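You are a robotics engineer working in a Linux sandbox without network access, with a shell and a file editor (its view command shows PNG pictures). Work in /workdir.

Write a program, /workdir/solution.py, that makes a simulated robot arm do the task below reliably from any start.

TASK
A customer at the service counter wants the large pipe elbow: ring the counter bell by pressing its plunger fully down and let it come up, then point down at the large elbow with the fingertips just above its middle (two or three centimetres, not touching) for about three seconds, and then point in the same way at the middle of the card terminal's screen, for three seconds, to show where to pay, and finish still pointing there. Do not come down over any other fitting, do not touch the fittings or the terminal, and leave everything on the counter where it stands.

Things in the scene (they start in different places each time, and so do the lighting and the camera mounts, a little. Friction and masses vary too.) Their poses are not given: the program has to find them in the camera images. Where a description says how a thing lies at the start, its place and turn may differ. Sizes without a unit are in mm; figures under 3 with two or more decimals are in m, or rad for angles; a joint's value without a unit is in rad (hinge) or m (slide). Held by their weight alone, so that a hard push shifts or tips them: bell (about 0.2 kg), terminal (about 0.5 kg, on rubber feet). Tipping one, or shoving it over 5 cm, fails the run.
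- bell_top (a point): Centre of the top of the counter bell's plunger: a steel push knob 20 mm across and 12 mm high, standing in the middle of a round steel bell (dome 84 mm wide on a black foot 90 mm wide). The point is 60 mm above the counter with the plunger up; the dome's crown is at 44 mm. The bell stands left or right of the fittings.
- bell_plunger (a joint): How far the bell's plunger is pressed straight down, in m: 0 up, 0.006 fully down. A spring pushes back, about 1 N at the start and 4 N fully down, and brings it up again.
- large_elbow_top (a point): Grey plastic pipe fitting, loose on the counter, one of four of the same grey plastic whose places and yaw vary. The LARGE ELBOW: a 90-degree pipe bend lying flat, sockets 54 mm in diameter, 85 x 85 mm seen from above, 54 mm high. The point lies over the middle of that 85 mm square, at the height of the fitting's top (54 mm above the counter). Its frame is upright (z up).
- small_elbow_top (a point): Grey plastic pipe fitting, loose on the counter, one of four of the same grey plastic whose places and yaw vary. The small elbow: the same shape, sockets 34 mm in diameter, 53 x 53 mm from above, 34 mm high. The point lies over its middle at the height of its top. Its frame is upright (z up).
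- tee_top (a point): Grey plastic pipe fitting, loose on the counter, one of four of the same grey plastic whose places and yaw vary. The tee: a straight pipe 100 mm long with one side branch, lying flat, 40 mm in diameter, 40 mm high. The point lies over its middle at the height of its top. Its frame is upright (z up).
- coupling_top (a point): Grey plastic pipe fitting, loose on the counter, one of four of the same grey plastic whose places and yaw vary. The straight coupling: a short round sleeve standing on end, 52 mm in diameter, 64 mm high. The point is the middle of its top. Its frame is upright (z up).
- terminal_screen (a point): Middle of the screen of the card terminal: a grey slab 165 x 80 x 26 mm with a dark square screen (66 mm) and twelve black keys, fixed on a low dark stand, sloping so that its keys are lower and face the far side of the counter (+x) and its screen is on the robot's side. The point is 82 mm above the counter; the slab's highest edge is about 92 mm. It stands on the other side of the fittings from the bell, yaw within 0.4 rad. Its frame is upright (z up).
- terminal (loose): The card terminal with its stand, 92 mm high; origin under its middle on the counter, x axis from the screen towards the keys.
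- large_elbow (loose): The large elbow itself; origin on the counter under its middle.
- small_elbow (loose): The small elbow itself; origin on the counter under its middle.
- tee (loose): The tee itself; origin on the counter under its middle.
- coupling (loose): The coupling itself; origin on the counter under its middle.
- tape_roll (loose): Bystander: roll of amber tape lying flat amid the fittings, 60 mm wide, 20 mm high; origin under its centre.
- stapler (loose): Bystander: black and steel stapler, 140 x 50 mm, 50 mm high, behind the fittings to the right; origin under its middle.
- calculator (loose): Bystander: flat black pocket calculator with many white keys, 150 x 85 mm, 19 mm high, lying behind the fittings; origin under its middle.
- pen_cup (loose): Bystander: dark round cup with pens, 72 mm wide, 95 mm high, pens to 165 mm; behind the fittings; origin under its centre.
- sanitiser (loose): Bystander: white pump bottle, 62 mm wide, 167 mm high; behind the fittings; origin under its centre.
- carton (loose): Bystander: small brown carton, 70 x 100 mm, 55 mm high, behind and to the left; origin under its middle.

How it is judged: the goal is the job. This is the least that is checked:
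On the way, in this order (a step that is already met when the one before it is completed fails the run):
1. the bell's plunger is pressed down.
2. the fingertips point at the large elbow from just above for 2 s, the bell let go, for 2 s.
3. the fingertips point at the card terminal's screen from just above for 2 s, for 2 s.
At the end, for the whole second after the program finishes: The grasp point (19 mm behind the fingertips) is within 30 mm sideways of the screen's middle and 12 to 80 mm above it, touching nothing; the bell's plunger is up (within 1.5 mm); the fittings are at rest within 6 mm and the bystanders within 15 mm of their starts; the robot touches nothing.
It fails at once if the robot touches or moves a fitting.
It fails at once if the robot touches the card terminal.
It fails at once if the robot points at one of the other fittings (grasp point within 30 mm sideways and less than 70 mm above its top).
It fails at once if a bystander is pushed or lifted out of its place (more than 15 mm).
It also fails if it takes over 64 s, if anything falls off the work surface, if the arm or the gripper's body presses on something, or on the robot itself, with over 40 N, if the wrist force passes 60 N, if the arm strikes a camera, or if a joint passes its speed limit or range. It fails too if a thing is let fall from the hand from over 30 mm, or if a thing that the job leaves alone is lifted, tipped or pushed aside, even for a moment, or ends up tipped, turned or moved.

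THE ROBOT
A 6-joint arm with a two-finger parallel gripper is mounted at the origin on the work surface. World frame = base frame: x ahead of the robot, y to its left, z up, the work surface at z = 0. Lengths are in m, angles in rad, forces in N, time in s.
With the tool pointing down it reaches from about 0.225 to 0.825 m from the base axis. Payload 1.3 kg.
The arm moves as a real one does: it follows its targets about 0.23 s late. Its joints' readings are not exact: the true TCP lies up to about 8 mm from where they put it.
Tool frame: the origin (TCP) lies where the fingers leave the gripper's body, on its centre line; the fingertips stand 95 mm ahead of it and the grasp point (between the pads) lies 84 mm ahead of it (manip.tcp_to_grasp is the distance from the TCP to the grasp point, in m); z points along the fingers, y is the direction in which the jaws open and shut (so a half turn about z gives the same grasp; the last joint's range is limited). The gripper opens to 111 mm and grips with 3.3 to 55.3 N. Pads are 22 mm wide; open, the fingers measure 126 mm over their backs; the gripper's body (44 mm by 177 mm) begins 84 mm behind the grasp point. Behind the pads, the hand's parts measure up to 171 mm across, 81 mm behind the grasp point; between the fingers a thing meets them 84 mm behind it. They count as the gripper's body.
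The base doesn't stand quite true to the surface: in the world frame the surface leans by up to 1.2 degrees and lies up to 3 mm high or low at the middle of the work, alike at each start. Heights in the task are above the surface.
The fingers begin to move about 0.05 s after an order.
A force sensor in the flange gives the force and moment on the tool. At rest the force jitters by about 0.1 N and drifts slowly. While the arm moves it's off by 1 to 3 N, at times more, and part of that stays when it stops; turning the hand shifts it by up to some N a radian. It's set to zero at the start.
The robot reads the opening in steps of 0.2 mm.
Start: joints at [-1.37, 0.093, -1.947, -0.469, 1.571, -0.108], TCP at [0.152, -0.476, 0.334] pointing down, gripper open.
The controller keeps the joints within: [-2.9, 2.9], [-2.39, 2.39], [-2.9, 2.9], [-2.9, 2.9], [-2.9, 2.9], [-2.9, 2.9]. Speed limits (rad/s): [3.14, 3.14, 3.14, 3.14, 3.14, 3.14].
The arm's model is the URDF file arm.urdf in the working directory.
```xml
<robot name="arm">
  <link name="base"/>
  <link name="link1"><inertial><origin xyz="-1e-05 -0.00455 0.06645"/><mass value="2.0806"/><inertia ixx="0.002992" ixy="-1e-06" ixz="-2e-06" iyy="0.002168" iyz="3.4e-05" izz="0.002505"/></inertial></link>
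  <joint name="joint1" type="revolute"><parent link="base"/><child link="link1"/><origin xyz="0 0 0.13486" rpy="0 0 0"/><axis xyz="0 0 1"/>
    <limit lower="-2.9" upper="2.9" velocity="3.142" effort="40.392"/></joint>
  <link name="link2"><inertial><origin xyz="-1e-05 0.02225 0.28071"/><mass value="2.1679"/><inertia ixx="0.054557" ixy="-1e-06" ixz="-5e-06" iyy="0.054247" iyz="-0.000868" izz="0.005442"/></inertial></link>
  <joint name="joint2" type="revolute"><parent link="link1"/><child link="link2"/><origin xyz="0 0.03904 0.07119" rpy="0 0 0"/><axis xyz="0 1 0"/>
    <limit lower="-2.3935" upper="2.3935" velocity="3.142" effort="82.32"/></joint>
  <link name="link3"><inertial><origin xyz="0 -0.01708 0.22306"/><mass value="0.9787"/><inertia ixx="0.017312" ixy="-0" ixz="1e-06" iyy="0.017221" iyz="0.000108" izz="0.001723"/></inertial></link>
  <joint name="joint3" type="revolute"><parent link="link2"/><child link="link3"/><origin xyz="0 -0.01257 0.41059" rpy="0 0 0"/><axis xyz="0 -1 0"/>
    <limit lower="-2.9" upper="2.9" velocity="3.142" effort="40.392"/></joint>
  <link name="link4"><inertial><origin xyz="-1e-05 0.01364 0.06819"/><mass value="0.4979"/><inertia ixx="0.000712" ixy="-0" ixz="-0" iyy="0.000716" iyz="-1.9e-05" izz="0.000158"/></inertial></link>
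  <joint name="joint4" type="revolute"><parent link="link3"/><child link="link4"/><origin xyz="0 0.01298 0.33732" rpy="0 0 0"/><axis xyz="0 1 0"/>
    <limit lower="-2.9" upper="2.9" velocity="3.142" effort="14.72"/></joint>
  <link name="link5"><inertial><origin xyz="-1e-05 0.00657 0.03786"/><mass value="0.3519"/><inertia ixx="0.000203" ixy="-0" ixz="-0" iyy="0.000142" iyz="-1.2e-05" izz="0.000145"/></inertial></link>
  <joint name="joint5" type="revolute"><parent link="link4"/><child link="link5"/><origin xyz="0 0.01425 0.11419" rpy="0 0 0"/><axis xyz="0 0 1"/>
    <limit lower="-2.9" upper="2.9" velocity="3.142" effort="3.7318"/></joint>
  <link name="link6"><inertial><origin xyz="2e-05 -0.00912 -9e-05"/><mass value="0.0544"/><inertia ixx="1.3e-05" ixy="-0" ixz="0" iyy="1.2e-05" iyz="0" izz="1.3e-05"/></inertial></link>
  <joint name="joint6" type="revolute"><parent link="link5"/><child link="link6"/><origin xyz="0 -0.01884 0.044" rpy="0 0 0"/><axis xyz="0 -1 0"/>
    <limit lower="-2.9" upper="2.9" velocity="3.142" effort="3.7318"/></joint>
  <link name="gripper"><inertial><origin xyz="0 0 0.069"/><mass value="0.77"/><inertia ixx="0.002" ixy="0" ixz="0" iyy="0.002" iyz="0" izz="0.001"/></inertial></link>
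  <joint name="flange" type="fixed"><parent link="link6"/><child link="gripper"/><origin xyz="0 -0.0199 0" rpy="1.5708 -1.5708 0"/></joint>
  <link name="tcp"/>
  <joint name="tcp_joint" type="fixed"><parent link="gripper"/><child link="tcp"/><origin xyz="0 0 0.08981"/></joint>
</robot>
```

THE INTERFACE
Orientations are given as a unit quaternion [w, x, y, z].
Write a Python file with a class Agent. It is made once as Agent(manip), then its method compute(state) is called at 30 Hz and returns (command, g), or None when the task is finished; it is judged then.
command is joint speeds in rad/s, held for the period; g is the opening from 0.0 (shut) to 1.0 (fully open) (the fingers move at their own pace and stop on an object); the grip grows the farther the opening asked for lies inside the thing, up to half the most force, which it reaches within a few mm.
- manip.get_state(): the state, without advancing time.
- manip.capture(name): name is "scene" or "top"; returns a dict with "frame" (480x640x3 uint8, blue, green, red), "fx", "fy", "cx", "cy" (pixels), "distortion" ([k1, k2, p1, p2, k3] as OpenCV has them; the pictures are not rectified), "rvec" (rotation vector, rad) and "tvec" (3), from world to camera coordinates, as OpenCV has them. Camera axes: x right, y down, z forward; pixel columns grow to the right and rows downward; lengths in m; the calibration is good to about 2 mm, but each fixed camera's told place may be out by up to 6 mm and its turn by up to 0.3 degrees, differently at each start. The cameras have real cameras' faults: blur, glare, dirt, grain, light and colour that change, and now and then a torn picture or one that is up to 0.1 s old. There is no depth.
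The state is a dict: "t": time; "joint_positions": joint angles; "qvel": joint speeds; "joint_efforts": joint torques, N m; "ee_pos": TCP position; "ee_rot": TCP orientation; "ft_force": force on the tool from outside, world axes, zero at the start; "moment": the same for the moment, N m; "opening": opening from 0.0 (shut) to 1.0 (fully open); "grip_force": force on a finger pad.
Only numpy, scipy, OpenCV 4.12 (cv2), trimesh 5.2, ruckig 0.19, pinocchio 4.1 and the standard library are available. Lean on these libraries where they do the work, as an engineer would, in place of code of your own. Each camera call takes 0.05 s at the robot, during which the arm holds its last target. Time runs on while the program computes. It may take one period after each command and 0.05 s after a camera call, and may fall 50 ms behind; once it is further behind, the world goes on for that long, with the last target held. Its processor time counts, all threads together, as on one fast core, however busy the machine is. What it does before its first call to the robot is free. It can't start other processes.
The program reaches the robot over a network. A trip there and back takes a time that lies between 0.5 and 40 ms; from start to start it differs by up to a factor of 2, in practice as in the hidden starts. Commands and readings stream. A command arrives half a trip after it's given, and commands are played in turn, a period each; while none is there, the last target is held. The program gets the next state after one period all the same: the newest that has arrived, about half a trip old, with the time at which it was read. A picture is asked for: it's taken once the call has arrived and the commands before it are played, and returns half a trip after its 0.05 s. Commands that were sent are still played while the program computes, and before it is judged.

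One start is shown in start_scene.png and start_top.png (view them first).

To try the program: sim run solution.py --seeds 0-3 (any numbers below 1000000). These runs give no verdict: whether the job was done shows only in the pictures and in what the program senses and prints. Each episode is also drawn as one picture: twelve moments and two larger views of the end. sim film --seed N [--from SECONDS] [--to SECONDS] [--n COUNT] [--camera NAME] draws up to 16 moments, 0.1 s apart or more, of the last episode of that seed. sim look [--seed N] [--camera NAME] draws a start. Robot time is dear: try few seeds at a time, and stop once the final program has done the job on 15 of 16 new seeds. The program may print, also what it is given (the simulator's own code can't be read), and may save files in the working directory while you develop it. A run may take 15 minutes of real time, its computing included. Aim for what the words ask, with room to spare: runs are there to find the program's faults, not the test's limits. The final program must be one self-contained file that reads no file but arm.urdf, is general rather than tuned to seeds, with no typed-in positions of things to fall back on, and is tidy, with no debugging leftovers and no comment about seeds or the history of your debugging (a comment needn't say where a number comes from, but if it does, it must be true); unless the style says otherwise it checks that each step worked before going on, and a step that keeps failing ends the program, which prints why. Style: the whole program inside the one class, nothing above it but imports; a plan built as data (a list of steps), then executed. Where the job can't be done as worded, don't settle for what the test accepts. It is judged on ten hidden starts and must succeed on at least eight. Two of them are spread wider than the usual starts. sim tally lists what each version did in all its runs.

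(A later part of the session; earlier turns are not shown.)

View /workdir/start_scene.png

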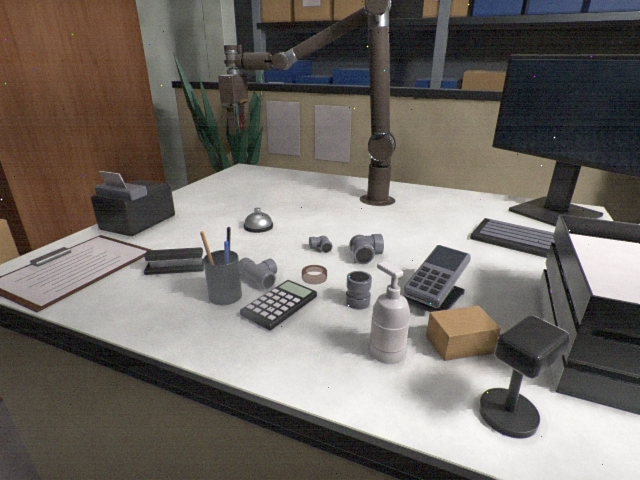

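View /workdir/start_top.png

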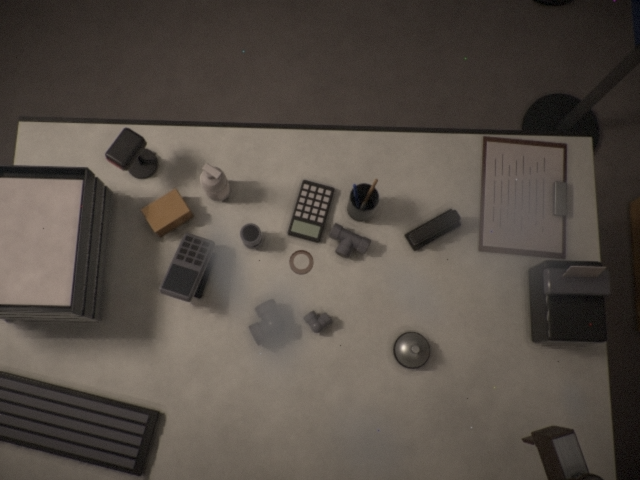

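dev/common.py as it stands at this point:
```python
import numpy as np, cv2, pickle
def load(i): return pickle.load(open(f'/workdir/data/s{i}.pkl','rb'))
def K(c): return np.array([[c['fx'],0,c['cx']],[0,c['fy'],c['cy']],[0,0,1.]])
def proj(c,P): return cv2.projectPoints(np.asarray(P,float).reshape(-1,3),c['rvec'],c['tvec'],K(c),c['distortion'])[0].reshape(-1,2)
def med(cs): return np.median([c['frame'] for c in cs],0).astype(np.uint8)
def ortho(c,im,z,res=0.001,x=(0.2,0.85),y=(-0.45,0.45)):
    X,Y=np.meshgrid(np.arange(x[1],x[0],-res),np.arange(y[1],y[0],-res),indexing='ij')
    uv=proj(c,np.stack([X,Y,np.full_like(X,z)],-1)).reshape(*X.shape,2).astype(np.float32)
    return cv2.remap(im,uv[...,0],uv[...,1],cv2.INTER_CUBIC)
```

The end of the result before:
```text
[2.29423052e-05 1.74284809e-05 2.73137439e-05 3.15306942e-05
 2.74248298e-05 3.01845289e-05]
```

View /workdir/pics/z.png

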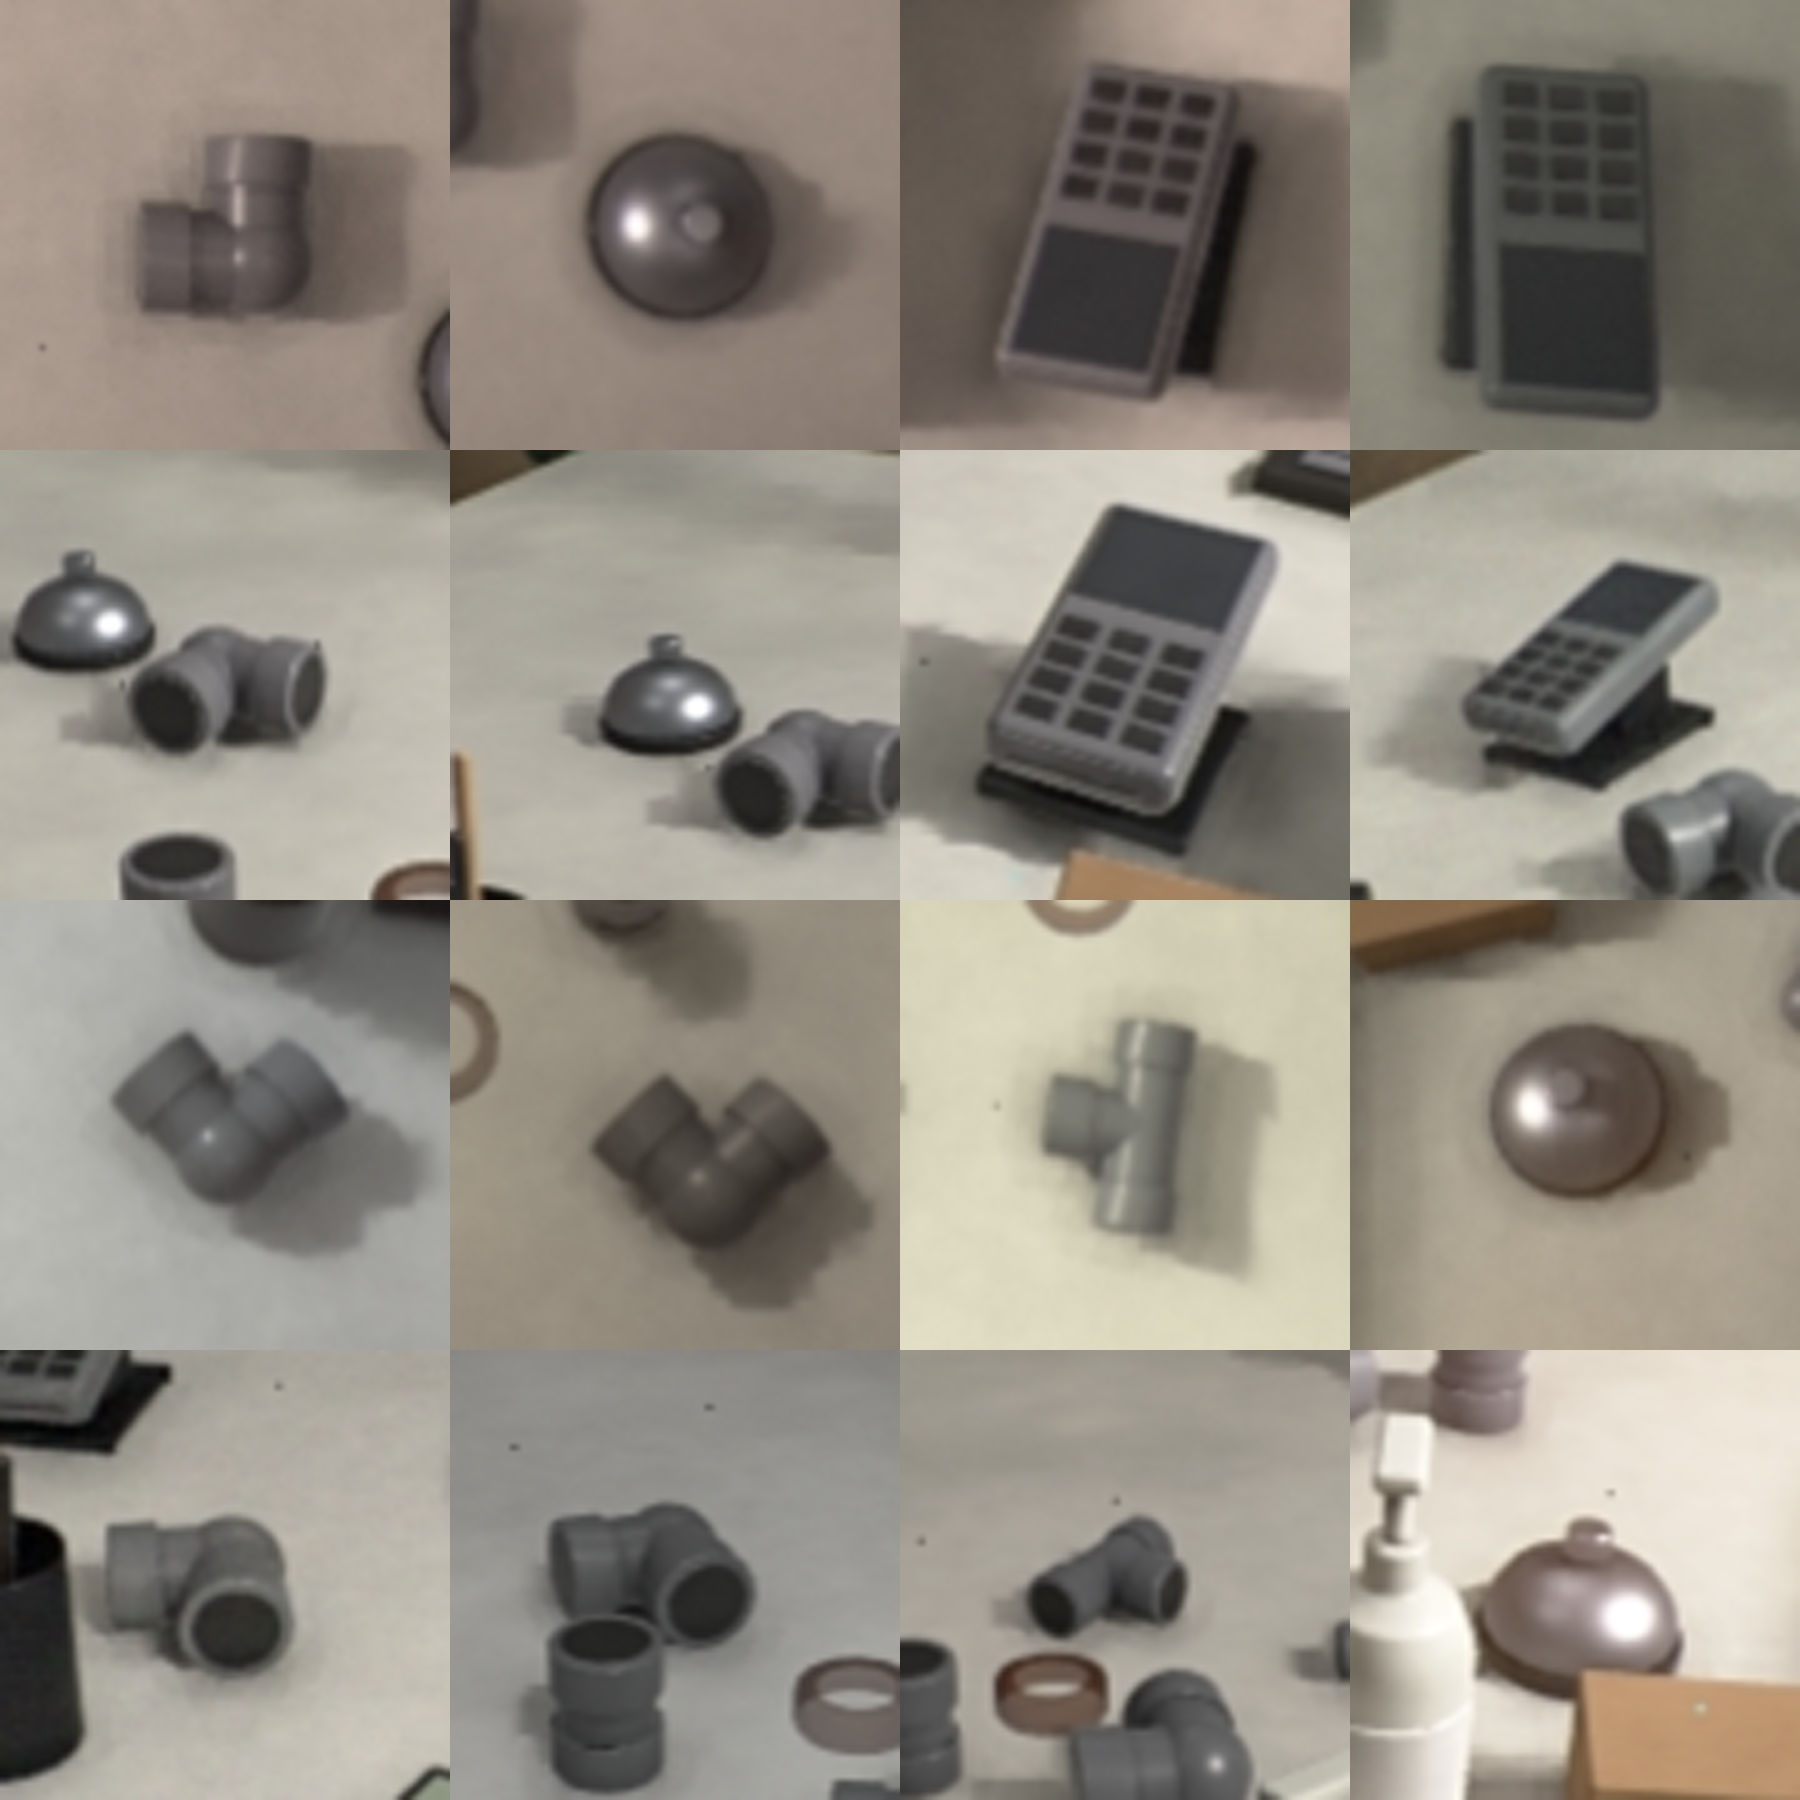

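```bash
cd /workdir/dev; cat > vis.py <<'E'
import cv2, numpy as np, trimesh
from scipy import ndimage, optimize
from scipy.spatial.transform import Rotation
cv2.setNumThreads(1)
class V:
    AREA=(0.22,0.82,-0.54,0.54); CELL=0.003
    P=dict(rp=.023,rs=.026,sl=.025,tilt=.3,so=.043,k0=.052,kp=.018,kw=.019,kl=.012,ky=.023,sx=.04,sl2=.062,sw=.04,sh=.008,foot=.008,dz=.008,rr=.007,tb=.05,tp=.017,ts=.018)
    def __init__(s,**kw):
        s.p=dict(s.P,**kw); s.shapes=s.build()
    @staticmethod
    def tube(a,b,r):
        a,b=np.array(a,float),np.array(b,float)
        u,v=np.linalg.svd([b-a])[2][1:]
        t=np.linspace(0,2*np.pi,24,endpoint=False)
        ring=r*(np.outer(np.cos(t),u)+np.outer(np.sin(t),v))
        return np.vstack([a+ring,b+ring])
    @staticmethod
    def box(c,size):
        return np.array([[x,y,z] for x in(-.5,.5) for y in(-.5,.5) for z in(-.5,.5)])*size+c
    def build(s):
        p=s.p; ball=np.array(trimesh.creation.icosphere(2).vertices); tube,box=s.tube,s.box
        def elbow(k):
            c=np.array([-.0155,-.0155,.027]); parts=[c+p['rs']*ball]
            for a in np.eye(3)[:2]:
                parts+=[tube(c,c+.058*a,p['rp']),tube(c+(.058-p['sl'])*a,c+.058*a,.027)]
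            return [k*x for x in parts]
        c=np.array([0,-.015,.02]); tee=[]
        for a,l in (([1,0,0],.05),([-1,0,0],.05),([0,1,0],p['tb'])):
            a=np.array(a); tee+=[tube(c,c+l*a,p['tp']),tube(c+(l-p['ts'])*a,c+l*a,.02)]
        dome=ball[ball[:,2]>=0]*[.042,.042,.044-p['dz']]+[0,0,p['dz']]
        R=Rotation.from_euler('y',p['tilt']); on=lambda x:R.apply(x)+[0,0,.082]
        r=p['rr']; corner=np.array(trimesh.creation.icosphere(1).vertices)*r
        slab=(box([p['so'],0,-.014],np.array([.165,.08,.026])-2*r)[:,None]+corner).reshape(-1,3)
        keys=[on(box([p['k0']+p['kp']*i,p['ky']*j,0.001],[p['kl'],p['kw'],0])) for i in range(4) for j in(-1,0,1)]
        turn=np.arange(0,2*np.pi,np.pi/18)
        return dict(
          bell=dict(solids=[tube([0,0,0],[0,0,p['foot']],.045),dome,tube([0,0,.048],[0,0,.06],.01)],marks=[],level=.01,yaws=[0]),
          terminal=dict(solids=[on(slab),box([p['sx'],0,p['sh']/2],[2*p['sl2'],2*p['sw'],p['sh']])],marks=[on(box([0,0,0],[.066,.066,0]))]+keys,level=.065,yaws=np.arange(-.6,.61,.075)),
          large_elbow=dict(solids=elbow(1),marks=[],level=.027,yaws=turn),
          small_elbow=dict(solids=elbow(34/54),marks=[],level=.017,yaws=turn),
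          tee=dict(solids=tee,marks=[],level=.02,yaws=turn),
          coupling=dict(solids=[tube([0,0,0],[0,0,.064],.026)],marks=[tube([0,0,.0639],[0,0,.064],.02)],level=.05,yaws=[0]))
    @staticmethod
    def project(v,P):
        c=P@v['R'].T+v['tvec']; x,y=c[...,0]/c[...,2],c[...,1]/c[...,2]
        k1,k2,p1,p2,k3=v['distortion']; r=x*x+y*y; d=1+r*(k1+r*(k2+r*k3))
        return np.stack([v['fx']*(x*d+2*p1*x*y+p2*(r+2*x*x))+v['cx'],v['fy']*(y*d+p1*(r+2*y*y)+2*p2*x*y)+v['cy']],-1)
    @staticmethod
    def edges(g,sigma,soft):
        g=cv2.GaussianBlur(g,(0,0),sigma)
        G=np.dstack([cv2.Scharr(g,-1,1,0),cv2.Scharr(g,-1,0,1)])/32
        return G/np.sqrt((G*G).sum(2,keepdims=True)+soft**2)
    def view(s,shots):
        v=dict(shots[0]); v['R']=cv2.Rodrigues(v['rvec'])[0]
        g=np.median([cv2.cvtColor(c['frame'],cv2.COLOR_BGR2GRAY) for c in shots],0).astype(np.float32)
        v['log']=np.log(g+10); v['coarse']=s.edges(v['log'],.8,.02); v['fine']=s.edges(v['log'],.6,.12)
        return v
    @staticmethod
    def place(P,pose):
        c,n=np.cos(pose[3]),np.sin(pose[3])
        return P@np.array([[c,n,0],[-n,c,0],[0,0,1]])+pose[:3]
    def outline(s,shape,pose,proj):
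        parts=shape['solids']+shape['marks']; ns=len(shape['solids']); H=[]
        for part in parts:
            uv=proj(s.place(part,pose)); i=cv2.convexHull(uv.astype(np.float32),returnPoints=False)[:,0]
            i=np.append(i,i[0]); d=np.diff(uv[i],axis=0); L=np.linalg.norm(d,axis=1)+1e-9
            H.append((part[i],uv[i],np.c_[d[:,1],-d[:,0]]/L[:,None],np.r_[0,np.cumsum(L)]))
        pts,nrm=[],[]
        for k,(P,uv,n,arc) in enumerate(H):
            at=np.arange(.5,arc[-1],1.0 if k<ns else 2.0); j=np.searchsorted(arc,at)-1; f=((at-arc[j])/(arc[j+1]-arc[j]))[:,None]
            q=uv[j]+f*(uv[j+1]-uv[j]); keep=np.ones(len(at),bool)
            if k<ns:
              for m,(_,uv2,n2,_) in enumerate(H[:ns]):
                if m!=k: keep&=(q@n2.T-(uv2[:-1]*n2).sum(1)).max(1)>(0.05 if m<k else -0.05)
            pts.append((P[j]+f*(P[j+1]-P[j]))[keep]); nrm.append(n[j][keep])
        return np.vstack(pts),np.vstack(nrm)
    def support(s,v,field,P,n):
        uv=s.project(v,P).astype(np.float32)
        E=np.stack([ndimage.map_coordinates(v[field][...,k],[uv[...,1],uv[...,0]],order=1) for k in (0,1)],-1)
        return (E*n).sum(-1)
    def candidates(s,name,top,count=4):
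        sh=s.shapes[name]; x0,x1,y0,y1=s.AREA; c=s.CELL
        xs,ys=np.arange(x0,x1,c),np.arange(y0,y1,c); X,Y=np.meshgrid(xs,ys)
        uv=s.project(top,np.dstack([X,Y,np.full_like(X,sh['level'])])).astype(np.float32)
        E=s.edges(cv2.remap(top['log'],uv,None,cv2.INTER_LINEAR,borderMode=cv2.BORDER_REPLICATE),.9,.015)
        sc=[]
        for yaw in sh['yaws']:
            pose=np.array([0,0,0,yaw]); pr=lambda P:P[:,:2]/c
            P,n=s.outline(sh,pose,pr); ij=np.round(pr(s.place(P,pose))).astype(int); h=abs(ij).max()
            T=np.zeros((2*h+1,2*h+1,2),np.float32); np.add.at(T,(ij[:,1]+h,ij[:,0]+h),n/len(n))
            sc.append(sum(cv2.filter2D(E[...,k],-1,T[...,k],borderType=cv2.BORDER_CONSTANT) for k in (0,1)))
        sc=np.array(sc); best=sc.max(0); out=[]
        pk=np.argwhere(best==ndimage.maximum_filter(best,15))
        for i,j in sorted(pk,key=lambda k:-best[tuple(k)])[:count]:
            out.append((best[i,j],np.array([xs[j],ys[i],0,sh['yaws'][sc[:,i,j].argmax()]])))
        return out
    def fit(s,name,pose,v,reach=.006,turn=True):
        sh=s.shapes[name]; pose=pose.copy(); free=[0,1,3] if turn and len(sh['yaws'])>1 else [0,1]
        P,n=s.outline(sh,pose,lambda P:s.project(v,P))
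        g=np.arange(-reach,reach+1e-6,.003); D=np.array([[x,y,0] for x in g for y in g])
        pose[:3]+=D[s.support(v,'coarse',s.place(P,pose)+D[:,None],n).mean(1).argmax()]
        sc=np.array([.002,.002,.002,.05])[free]
        def at(x): q=pose.copy(); q[free]+=x*sc; return q
        r=optimize.minimize(lambda x:-s.support(v,'fine',s.place(P,at(x)),n).mean(),np.zeros(len(free)),method='Nelder-Mead',options=dict(initial_simplex=np.vstack([np.zeros(len(free)),np.eye(len(free))]),xatol=.05,fatol=1e-3))
        q=at(r.x)
        return s.support(v,'coarse',s.place(P,q),n).mean(),q,-r.fun
E
cat > t1.py <<'E'
from common import *; from vis import V; import time
s=V(); res={}; ims=[]
for i in range(18):
    d=load(i); t=time.time(); top,sc=s.view(d['top']),s.view(d['scene']); print(i)
    A=[cv2.resize(med(d[n]),None,fx=3,fy=3,interpolation=cv2.INTER_CUBIC) for n in('top','scene')]
    for name in s.shapes:
        L=[]
        for c,p in s.candidates(name,top):
            a,p,_=s.fit(name,p,top); b,q,_=s.fit(name,p,sc,.015); L.append((a+b,c,a,b,p,q))
        L.sort(key=lambda l:-l[0]); res[i,name]=L[0][4:]
        print('  %-12s'%name,' | '.join('%.2f %.2f %.2f'%l[1:4] for l in L[:3]),L[0][4].round(3),((L[0][5]-L[0][4])*1000).round(1))
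        for im,v,p in zip(A,(top,sc),L[0][4:]):
            P,n=s.outline(s.shapes[name],p,lambda P:s.project(v,P))
            for u in s.project(v,s.place(P,p)): cv2.circle(im,tuple(np.round(u*3+1).astype(int)),0,(0,255,0),1)
    print(time.time()-t); ims.append(np.hstack([A[0][600:1200,400:1450],A[1][550:1150,600:1550]]))
pickle.dump(res,open('res.pkl','wb'))
for k in range(6): cv2.imwrite(f'../pics/o{k}.png',np.vstack(ims[3*k:3*k+3]))
E
python t1.py
```

View /workdir/pics/o0.png

```text
0
  bell         0.98 0.98 0.97 | 0.82 0.75 0.70 | 0.82 0.76 0.37 [0.421 0.265 0.    0.   ] [  5.5 -12.    0.    0. ]
  terminal     0.57 0.79 0.69 | 0.48 0.43 0.12 | 0.50 0.36 0.19 [ 0.526 -0.138  0.     0.175] [ 14.1  -5.3   0.  -25. ]
  large_elbow  0.77 0.78 0.90 | 0.72 0.69 0.57 | 0.72 0.65 0.24 [0.476 0.046 0.    1.02 ] [14.1 -8.4  0.  -4.6]
  small_elbow  0.76 0.73 0.74 | 0.75 0.68 0.48 | 0.79 0.69 0.47 [ 0.671 -0.022  0.     3.784] [  17.8   -3.1    0.  -158.5]
  tee          0.69 0.68 0.87 | 0.69 0.62 0.53 | 0.64 0.58 0.49 [ 0.41  -0.122  0.     0.248] [22.2 -3.4  0.  55.8]
  coupling     0.84 0.65 0.54 | 0.83 0.65 0.52 | 0.80 0.64 0.14 [0.496 0.058 0.    0.   ] [ 3.  -6.8  0.   0. ]
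1.976876974105835
1
  bell         0.97 0.98 0.94 | 0.80 0.70 0.58 | 0.78 0.64 0.58 [0.378 0.31  0.    0.   ] [-35.5  -3.4   0.    0. ]
  terminal     0.78 0.90 0.77 | 0.37 0.31 0.15 | 0.37 0.17 0.23 [ 0.367 -0.299  0.    -0.098] [-13.7  -4.9   0.  -38. ]
  large_elbow  0.78 0.81 0.66 | 0.72 0.65 0.63 | 0.70 0.52 0.57 [ 0.528 -0.141  0.     5.905] [-17.8  -6.8   0.   46.3]
  small_elbow  0.81 0.85 0.91 | 0.83 0.78 0.78 | 0.76 0.70 0.74 [0.514 0.077 0.    1.693] [-20.7  -6.    0.   24. ]
  tee          0.70 0.66 0.77 | 0.72 0.71 0.59 | 0.68 0.63 0.61 [ 0.64  -0.108  0.     3.308] [  0.5  28.4   0.  233.3]
  coupling     0.95 0.91 0.77 | 0.86 0.73 0.57 | 0.78 0.48 0.57 [0.687 0.143 0.    0.   ] [-21.5  -4.4   0.    0. ]
2.0008621215820312
2
  bell         0.99 0.99 0.90 | 0.82 0.75 0.69 | 0.81 0.76 0.66 [ 0.514 -0.342  0.     0.   ] [ 7.4 15.4  0.   0. ]
  terminal     0.50 0.62 0.83 | 0.43 0.43 0.45 | 0.44 0.49 0.26 [0.377 0.281 0.    0.331] [-14.3  -1.1   0.   36.6]
  large_elbow  0.82 0.85 0.97 | 0.73 0.69 0.69 | 0.72 0.72 0.51 [ 0.475 -0.081  0.     4.49 ] [  1.7   8.9   0.  -18.7]
  small_elbow  0.78 0.76 0.77 | 0.77 0.74 0.64 | 0.79 0.67 0.54 [ 0.503 -0.074  0.     1.48 ] [ 10.9  -3.9   0.  -42.7]
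  tee          0.75 0.76 0.75 | 0.64 0.51 0.59 | 0.63 0.59 0.48 [ 0.645 -0.068  0.     4.354] [-2.2  8.7  0.  -3.2]
  coupling     0.97 0.95 0.97 | 0.85 0.78 0.25 | 0.83 0.64 0.38 [0.45  0.115 0.    0.   ] [-3.6  3.8  0.   0. ]
2.0062344074249268
3
  bell         0.97 0.97 0.83 | 0.76 0.70 0.75 | 0.81 0.74 0.62 [0.613 0.202 0.    0.   ] [-7.7  3.5  0.   0. ]
  terminal     0.74 0.87 0.82 | 0.46 0.32 0.20 | 0.42 0.38 0.13 [ 0.494 -0.259  0.     0.065] [  3.7   8.6   0.  -16.5]
  large_elbow  0.72 0.61 0.56 | 0.70 0.83 0.30 | 0.74 0.64 0.47 [ 0.467 -0.014  0.     0.004] [12.6 27.9  0.  55.4]
  small_elbow  0.75 0.69 0.65 | 0.77 0.63 0.66 | 0.75 0.62 0.58 [0.418 0.1   0.    4.727] [ 17.8  15.1   0.  349.6]
  tee          0.71 0.70 0.86 | 0.70 0.71 0.64 | 0.64 0.60 0.19 [ 0.64  -0.095  0.     0.164] [  5.   28.2   0.  239.1]
  coupling     0.95 0.88 0.96 | 0.77 0.66 0.34 | 0.85 0.69 0.18 [0.419 0.103 0.    0.   ] [0.4 5.7 0.  0. ]
1.932330846786499
4
  bell         0.98 0.98 0.76 | 0.85 0.71 0.58 | 0.84 0.68 0.42 [0.529 0.194 0.    0.   ] [-10.2  -4.5   0.    0. ]
  terminal     0.74 0.86 0.78 | 0.51 0.42 0.38 | 0.49 0.49 0.16 [ 0.414 -0.401  0.     0.28 ] [ 5.5 -5.9  0.  -3.1]
  large_elbow  0.87 0.93 0.89 | 0.72 0.67 0.69 | 0.74 0.72 0.29 [ 0.638 -0.173  0.     5.327] [  5.1  -4.1   0.  -72.6]
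  small_elbow  0.78 0.71 0.86 | 0.74 0.70 0.78 | 0.78 0.78 0.63 [ 0.41  -0.101  0.     1.041] [ 16.2  -7.2   0.  -49.8]
  tee          0.69 0.66 0.68 | 0.69 0.69 0.53 | 0.64 0.57 0.50 [0.427 0.097 0.    4.705] [16.  17.5  0.  40.7]
  coupling     0.95 0.94 0.94 | 0.74 0.73 0.44 | 0.82 0.66 0.37 [0.617 0.076 0.    0.   ] [-2.5 -1.6  0.   0. ]
1.782949686050415
5
  bell         0.99 0.99 0.95 | 0.84 0.78 0.70 | 0.83 0.77 0.48 [ 0.382 -0.407  0.     0.   ] [ 5.9 -3.2  0.   0. ]
  terminal     0.50 0.70 0.75 | 0.46 0.44 0.75 | 0.43 0.29 0.24 [0.444 0.278 0.    0.016] [-19.6   1.6   0.  -20.2]
  large_elbow  0.74 0.70 0.66 | 0.71 0.68 0.61 | 0.70 0.64 0.63 [ 0.599 -0.107  0.     3.815] [ 15.5   9.    0.  -12.1]
  small_elbow  0.82 0.79 0.72 | 0.74 0.69 0.73 | 0.76 0.70 0.67 [0.666 0.043 0.    1.488] [  14.9    1.     0.  -377.8]
  tee          0.75 0.86 0.85 | 0.66 0.67 0.58 | 0.67 0.55 0.58 [ 0.603 -0.094  0.     6.185] [-2.5 -3.3  0.  43.5]
  coupling     0.97 0.86 0.97 | 0.83 0.69 0.59 | 0.79 0.58 0.59 [ 0.431 -0.07   0.     0.   ] [-3.  -2.6  0.   0. ]
1.7766649723052979
6
  bell         0.98 0.98 0.95 | 0.82 0.75 0.45 | 0.77 0.64 0.39 [0.39  0.338 0.    0.   ] [-18.6   5.3   0.    0. ]
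  terminal     0.78 0.90 0.75 | 0.48 0.47 0.16 | 0.42 0.23 0.31 [ 0.44  -0.403  0.     0.005] [ -0.8   8.    0.  -29.9]
  large_elbow  0.75 0.74 0.63 | 0.72 0.65 0.47 | 0.73 0.70 0.41 [0.582 0.173 0.    3.12 ] [ 1.1  2.2  0.  -5.4]
  small_elbow  0.80 0.72 0.94 | 0.76 0.77 0.75 | 0.82 0.78 0.71 [ 0.436 -0.064  0.     1.91 ] [-2.7  5.1  0.  -4.5]
  tee          0.68 0.70 0.56 | 0.70 0.69 0.44 | 0.63 0.55 0.47 [0.45  0.044 0.    4.917] [-8.8 23.2  0.  21.3]
  coupling     0.96 0.97 0.98 | 0.78 0.64 0.58 | 0.82 0.69 0.25 [ 0.653 -0.065  0.     0.   ] [-5.   2.7  0.   0. ]
1.7300684452056885
7
  bell         0.99 0.99 0.96 | 0.80 0.75 0.54 | 0.81 0.75 0.52 [ 0.495 -0.277  0.     0.   ] [6.5 4.2 0.  0. ]
  terminal     0.62 0.83 0.68 | 0.40 0.42 0.35 | 0.41 0.37 0.14 [0.498 0.373 0.    0.065] [ -8.7   2.2   0.  -11.8]
  large_elbow  0.88 0.92 0.65 | 0.71 0.64 0.79 | 0.76 0.68 0.66 [0.612 0.194 0.    1.968] [-2.8 -0.4  0.  14.1]
  small_elbow  0.79 0.78 0.73 | 0.77 0.68 0.65 | 0.75 0.72 0.37 [ 0.487 -0.09   0.     0.492] [11.4  7.8  0.  26.1]
  tee          0.66 0.67 0.81 | 0.67 0.62 0.59 | 0.69 0.59 0.48 [ 0.666 -0.116  0.     1.933] [11.9 32.9  0.  73.5]
  coupling     0.97 0.89 0.92 | 0.83 0.68 0.46 | 0.76 0.56 0.48 [0.494 0.109 0.    0.   ] [0.2 1.4 0.  0. ]
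1.7769231796264648
8
  bell         0.96 0.96 0.93 | 0.84 0.79 0.61 | 0.85 0.81 0.43 [0.415 0.248 0.    0.   ] [1.3 2.  0.  0. ]
  terminal     0.77 0.86 0.75 | 0.37 0.44 0.18 | 0.45 0.40 0.10 [ 0.339 -0.256  0.    -0.263] [ 12.3   9.9   0.  -43. ]
  large_elbow  0.83 0.85 0.74 | 0.73 0.70 0.59 | 0.78 0.64 0.38 [0.595 0.063 0.    1.718] [26.4  9.5  0.  78.3]
  small_elbow  0.81 0.77 0.74 | 0.83 0.77 0.63 | 0.74 0.66 0.45 [ 0.443 -0.104  0.     1.62 ] [15.4 15.3  0.  44.6]
  tee          0.74 0.71 0.42 | 0.70 0.67 0.41 | 0.63 0.60 0.40 [ 0.632 -0.134  0.     4.551] [ 12.5 -17.2   0.  -69.2]
  coupling     0.96 0.87 0.76 | 0.76 0.75 0.28 | 0.81 0.64 0.25 [0.447 0.072 0.    0.   ] [7.6 6.1 0.  0. ]
1.9899468421936035
9
  bell         0.84 0.76 0.63 | 0.71 0.66 0.46 | 0.76 0.50 0.59 [0.403 0.128 0.    0.   ] [-7.6 -5.   0.   0. ]
  terminal     0.70 0.85 0.72 | 0.41 0.37 0.32 | 0.41 0.27 0.29 [ 0.539 -0.238  0.     0.32 ] [-4.4  3.8  0.  -7.1]
  large_elbow  0.72 0.65 0.63 | 0.69 0.56 0.49 | 0.68 0.58 0.37 [0.405 0.137 0.    5.911] [  7.2  15.5   0.  168.4]
  small_elbow  0.80 0.70 0.64 | 0.79 0.80 0.50 | 0.76 0.76 0.38 [ 0.444 -0.069  0.     5.752] [ -1.2  12.2   0.  393.5]
  tee          0.66 0.70 0.60 | 0.71 0.65 0.54 | 0.67 0.59 0.53 [ 0.622 -0.206  0.     1.949] [ -4.6   4.3   0.  302.5]
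  coupling     0.94 0.93 0.73 | 0.87 0.73 0.29 | 0.81 0.75 0.23 [0.637 0.094 0.    0.   ] [-11.8   0.8   0.    0. ]
1.9532151222229004
10
  bell         0.99 0.98 0.97 | 0.77 0.75 0.57 | 0.78 0.72 0.56 [ 0.37  -0.317  0.     0.   ] [12.2 10.2  0.   0. ]
  terminal     0.55 0.54 0.45 | 0.52 0.46 0.23 | 0.42 0.42 0.19 [ 0.498  0.28   0.    -0.114] [ -9.3  15.9   0.  -17.1]
  large_elbow  0.83 0.90 0.75 | 0.71 0.60 0.64 | 0.74 0.80 0.39 [ 0.439 -0.176  0.     0.014] [ 8.   8.   0.  54.6]
  small_elbow  0.77 0.74 0.80 | 0.75 0.73 0.72 | 0.80 0.76 0.64 [ 0.421 -0.157  0.     4.446] [ 16.2   9.4   0.  -54.7]
  tee          0.68 0.65 0.66 | 0.64 0.59 0.56 | 0.63 0.57 0.53 [0.513 0.068 0.    1.587] [22.2 14.6  0.  22.7]
  coupling     0.97 0.92 0.98 | 0.75 0.66 0.49 | 0.74 0.59 0.43 [ 0.678 -0.07   0.     0.   ] [2.9 5.7 0.  0. ]
1.942579984664917
11
  bell         0.96 0.96 0.97 | 0.83 0.80 0.66 | 0.78 0.68 0.54 [ 0.512 -0.232  0.     0.   ] [9.6 3.9 0.  0. ]
  terminal     0.48 0.67 0.83 | 0.46 0.38 0.28 | 0.49 0.49 0.13 [0.387 0.231 0.    0.351] [-1.2 -3.   0.  12.2]
  large_elbow  0.74 0.65 0.48 | 0.70 0.64 0.45 | 0.74 0.68 0.28 [ 0.614 -0.1    0.     0.282] [18.2  4.4  0.  93.8]
  small_elbow  0.79 0.70 0.91 | 0.76 0.70 0.64 | 0.76 0.60 0.59 [0.452 0.145 0.    3.874] [ 16.    4.3   0.  241.8]
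  tee          0.69 0.69 0.90 | 0.64 0.55 0.64 | 0.62 0.57 0.56 [ 0.589 -0.106  0.     0.378] [  25.4   13.4    0.  -103. ]
  coupling     0.97 0.88 0.98 | 0.85 0.79 0.19 | 0.83 0.65 0.28 [ 0.428 -0.072  0.     0.   ] [13.2  3.7  0.   0. ]
1.7865629196166992
12
  bell         0.92 0.94 0.97 | 0.76 0.65 0.63 | 0.85 0.72 0.56 [0.436 0.185 0.    0.   ] [-3.5 -5.5  0.   0. ]
  terminal     0.74 0.87 0.77 | 0.50 0.46 0.77 | 0.58 0.50 0.10 [ 0.444 -0.389  0.     0.068] [  9.9   1.2   0.  -24.5]
  large_elbow  0.78 0.77 0.90 | 0.72 0.67 0.54 | 0.73 0.81 0.36 [ 0.58  -0.01   0.     3.785] [ 4.6 -3.4  0.   5.5]
  small_elbow  0.78 0.67 0.88 | 0.76 0.74 0.71 | 0.73 0.65 0.62 [0.382 0.028 0.    1.422] [ 20.3   6.3   0.  -45.2]
  tee          0.70 0.80 0.94 | 0.71 0.69 0.53 | 0.71 0.62 0.56 [ 0.39  -0.125  0.    -0.094] [ 9.4 -2.7  0.  13.4]
  coupling     0.96 0.96 0.98 | 0.76 0.65 0.54 | 0.82 0.74 0.40 [ 0.601 -0.137  0.     0.   ] [ 6.9 -1.9  0.   0. ]
1.7762911319732666
13
  bell         0.98 0.98 0.94 | 0.84 0.68 0.58 | 0.76 0.69 0.56 [ 0.613 -0.326  0.     0.   ] [-6.4  2.   0.   0. ]
  terminal     0.43 0.41 0.38 | 0.44 0.37 0.36 | 0.46 0.39 0.11 [0.506 0.316 0.    0.413] [-19.9  -4.7   0.  -13.6]
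  large_elbow  0.80 0.74 0.88 | 0.73 0.73 0.69 | 0.71 0.64 0.30 [0.369 0.176 0.    3.22 ] [ 14.4  27.5   0.  126.1]
  small_elbow  0.79 0.71 0.96 | 0.77 0.78 0.63 | 0.75 0.73 0.59 [ 0.435 -0.102  0.     3.159] [  9.9  17.3   0.  100. ]
  tee          0.68 0.61 0.67 | 0.65 0.59 0.60 | 0.70 0.63 0.46 [0.641 0.077 0.    3.953] [  12.3   11.2    0.  -235.9]
  coupling     0.96 0.92 0.98 | 0.82 0.74 0.29 | 0.81 0.63 0.38 [ 0.664 -0.031  0.     0.   ] [-8.7 -0.4  0.   0. ]
1.640331506729126
14
  bell         0.98 0.97 0.98 | 0.75 0.74 0.60 | 0.79 0.71 0.61 [ 0.434 -0.265  0.     0.   ] [13.4  4.6  0.   0. ]
  terminal     0.58 0.86 0.80 | 0.42 0.35 0.28 | 0.43 0.36 0.24 [ 0.489  0.234  0.    -0.362] [ -4.8  -3.3   0.  -30.8]
  large_elbow  0.69 0.61 0.70 | 0.74 0.65 0.47 | 0.73 0.66 0.33 [ 0.6   -0.063  0.     4.882] [ 13.9  -2.2   0.  309.5]
  small_elbow  0.76 0.76 0.64 | 0.80 0.78 0.51 | 0.79 0.72 0.53 [ 0.615 -0.046  0.     4.178] [ 10.    1.    0.  286.6]
  tee          0.64 0.66 0.73 | 0.65 0.70 0.50 | 0.65 0.69 0.49 [0.467 0.065 0.    3.441] [ 21.6  15.    0.  -52. ]
  coupling     0.97 0.93 0.89 | 0.83 0.66 0.33 | 0.81 0.70 0.15 [ 0.618 -0.043  0.     0.   ] [ 5.4 -0.6  0.   0. ]
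1.712578535079956
15
  bell         0.99 0.98 0.96 | 0.81 0.75 0.44 | 0.76 0.71 0.42 [ 0.53  -0.301  0.     0.   ] [10.8  7.4  0.   0. ]
  terminal     0.44 0.43 0.31 | 0.41 0.30 0.22 | 0.41 0.39 0.09 [ 0.724 -0.194  0.     0.593] [ 3.1 -0.8  0.  29.4]
  large_elbow  0.87 0.93 0.69 | 0.76 0.66 0.52 | 0.72 0.74 0.35 [ 0.518 -0.098  0.     5.51 ] [  6.3   0.1   0.  -72.6]
  small_elbow  0.86 0.90 0.93 | 0.77 0.75 0.69 | 0.80 0.68 0.54 [0.474 0.099 0.    5.409] [ -1.2  -3.4   0.  -81.4]
  tee          0.70 0.74 0.36 | 0.66 0.68 0.41 | 0.64 0.50 0.51 [0.633 0.099 0.    1.966] [-14.6 -12.7   0.  -47.7]
  coupling     0.95 0.97 0.78 | 0.85 0.65 0.33 | 0.86 0.69 0.22 [ 0.653 -0.052  0.     0.   ] [6.9 1.2 0.  0. ]
1.791463851928711
16
  bell         0.98 0.98 0.98 | 0.83 0.76 0.75 | 0.79 0.68 0.40 [0.417 0.247 0.    0.   ] [6.4 9.6 0.  0. ]
  terminal     0.74 0.86 0.31 | 0.50 0.43 0.27 | 0.45 0.33 0.22 [ 0.477 -0.42   0.    -0.105] [20.  -2.7  0.  33.7]
  large_elbow  0.73 0.68 0.54 | 0.71 0.71 0.29 | 0.74 0.69 0.28 [0.496 0.058 0.    5.173] [14.7 11.6  0.  52. ]
  small_elbow  0.75 0.67 0.74 | 0.76 0.72 0.53 | 0.78 0.73 0.19 [ 0.515 -0.125  0.     0.984] [  29.2   20.1    0.  -227. ]
  tee          0.71 0.67 0.44 | 0.67 0.64 0.45 | 0.66 0.63 0.27 [ 0.567 -0.425  0.     1.571] [   2.6   19.6    0.  -181.5]
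  coupling     0.96 0.90 0.97 | 0.87 0.78 0.75 | 0.82 0.72 0.28 [ 0.509 -0.13   0.     0.   ] [20.9 18.9  0.   0. ]
1.7803657054901123
17
  bell         0.99 0.99 0.56 | 0.85 0.78 0.50 | 0.75 0.64 0.37 [ 0.567 -0.218  0.     0.   ] [15. -6.  0.  0.]
  terminal     0.63 0.83 0.86 | 0.41 0.37 0.34 | 0.52 0.47 0.09 [0.462 0.212 0.    0.26 ] [ 2.2 -8.1  0.   7.6]
  large_elbow  0.76 0.76 0.42 | 0.71 0.69 0.44 | 0.75 0.68 0.30 [ 0.659 -0.143  0.     2.968] [   5.3  -10.9    0.  -305.3]
  small_elbow  0.86 0.90 0.94 | 0.78 0.71 0.62 | 0.75 0.66 0.52 [0.674 0.027 0.    0.913] [ 9.5 -6.5  0.  52.2]
  tee          0.68 0.68 0.71 | 0.65 0.72 0.61 | 0.63 0.64 0.38 [0.493 0.076 0.    0.804] [  7.7  16.    0.  -44.3]
  coupling     0.98 0.96 0.98 | 0.76 0.49 0.68 | 0.78 0.59 0.22 [ 0.429 -0.078  0.     0.   ] [16.5 -4.6  0.   0. ]
1.7536885738372803
```

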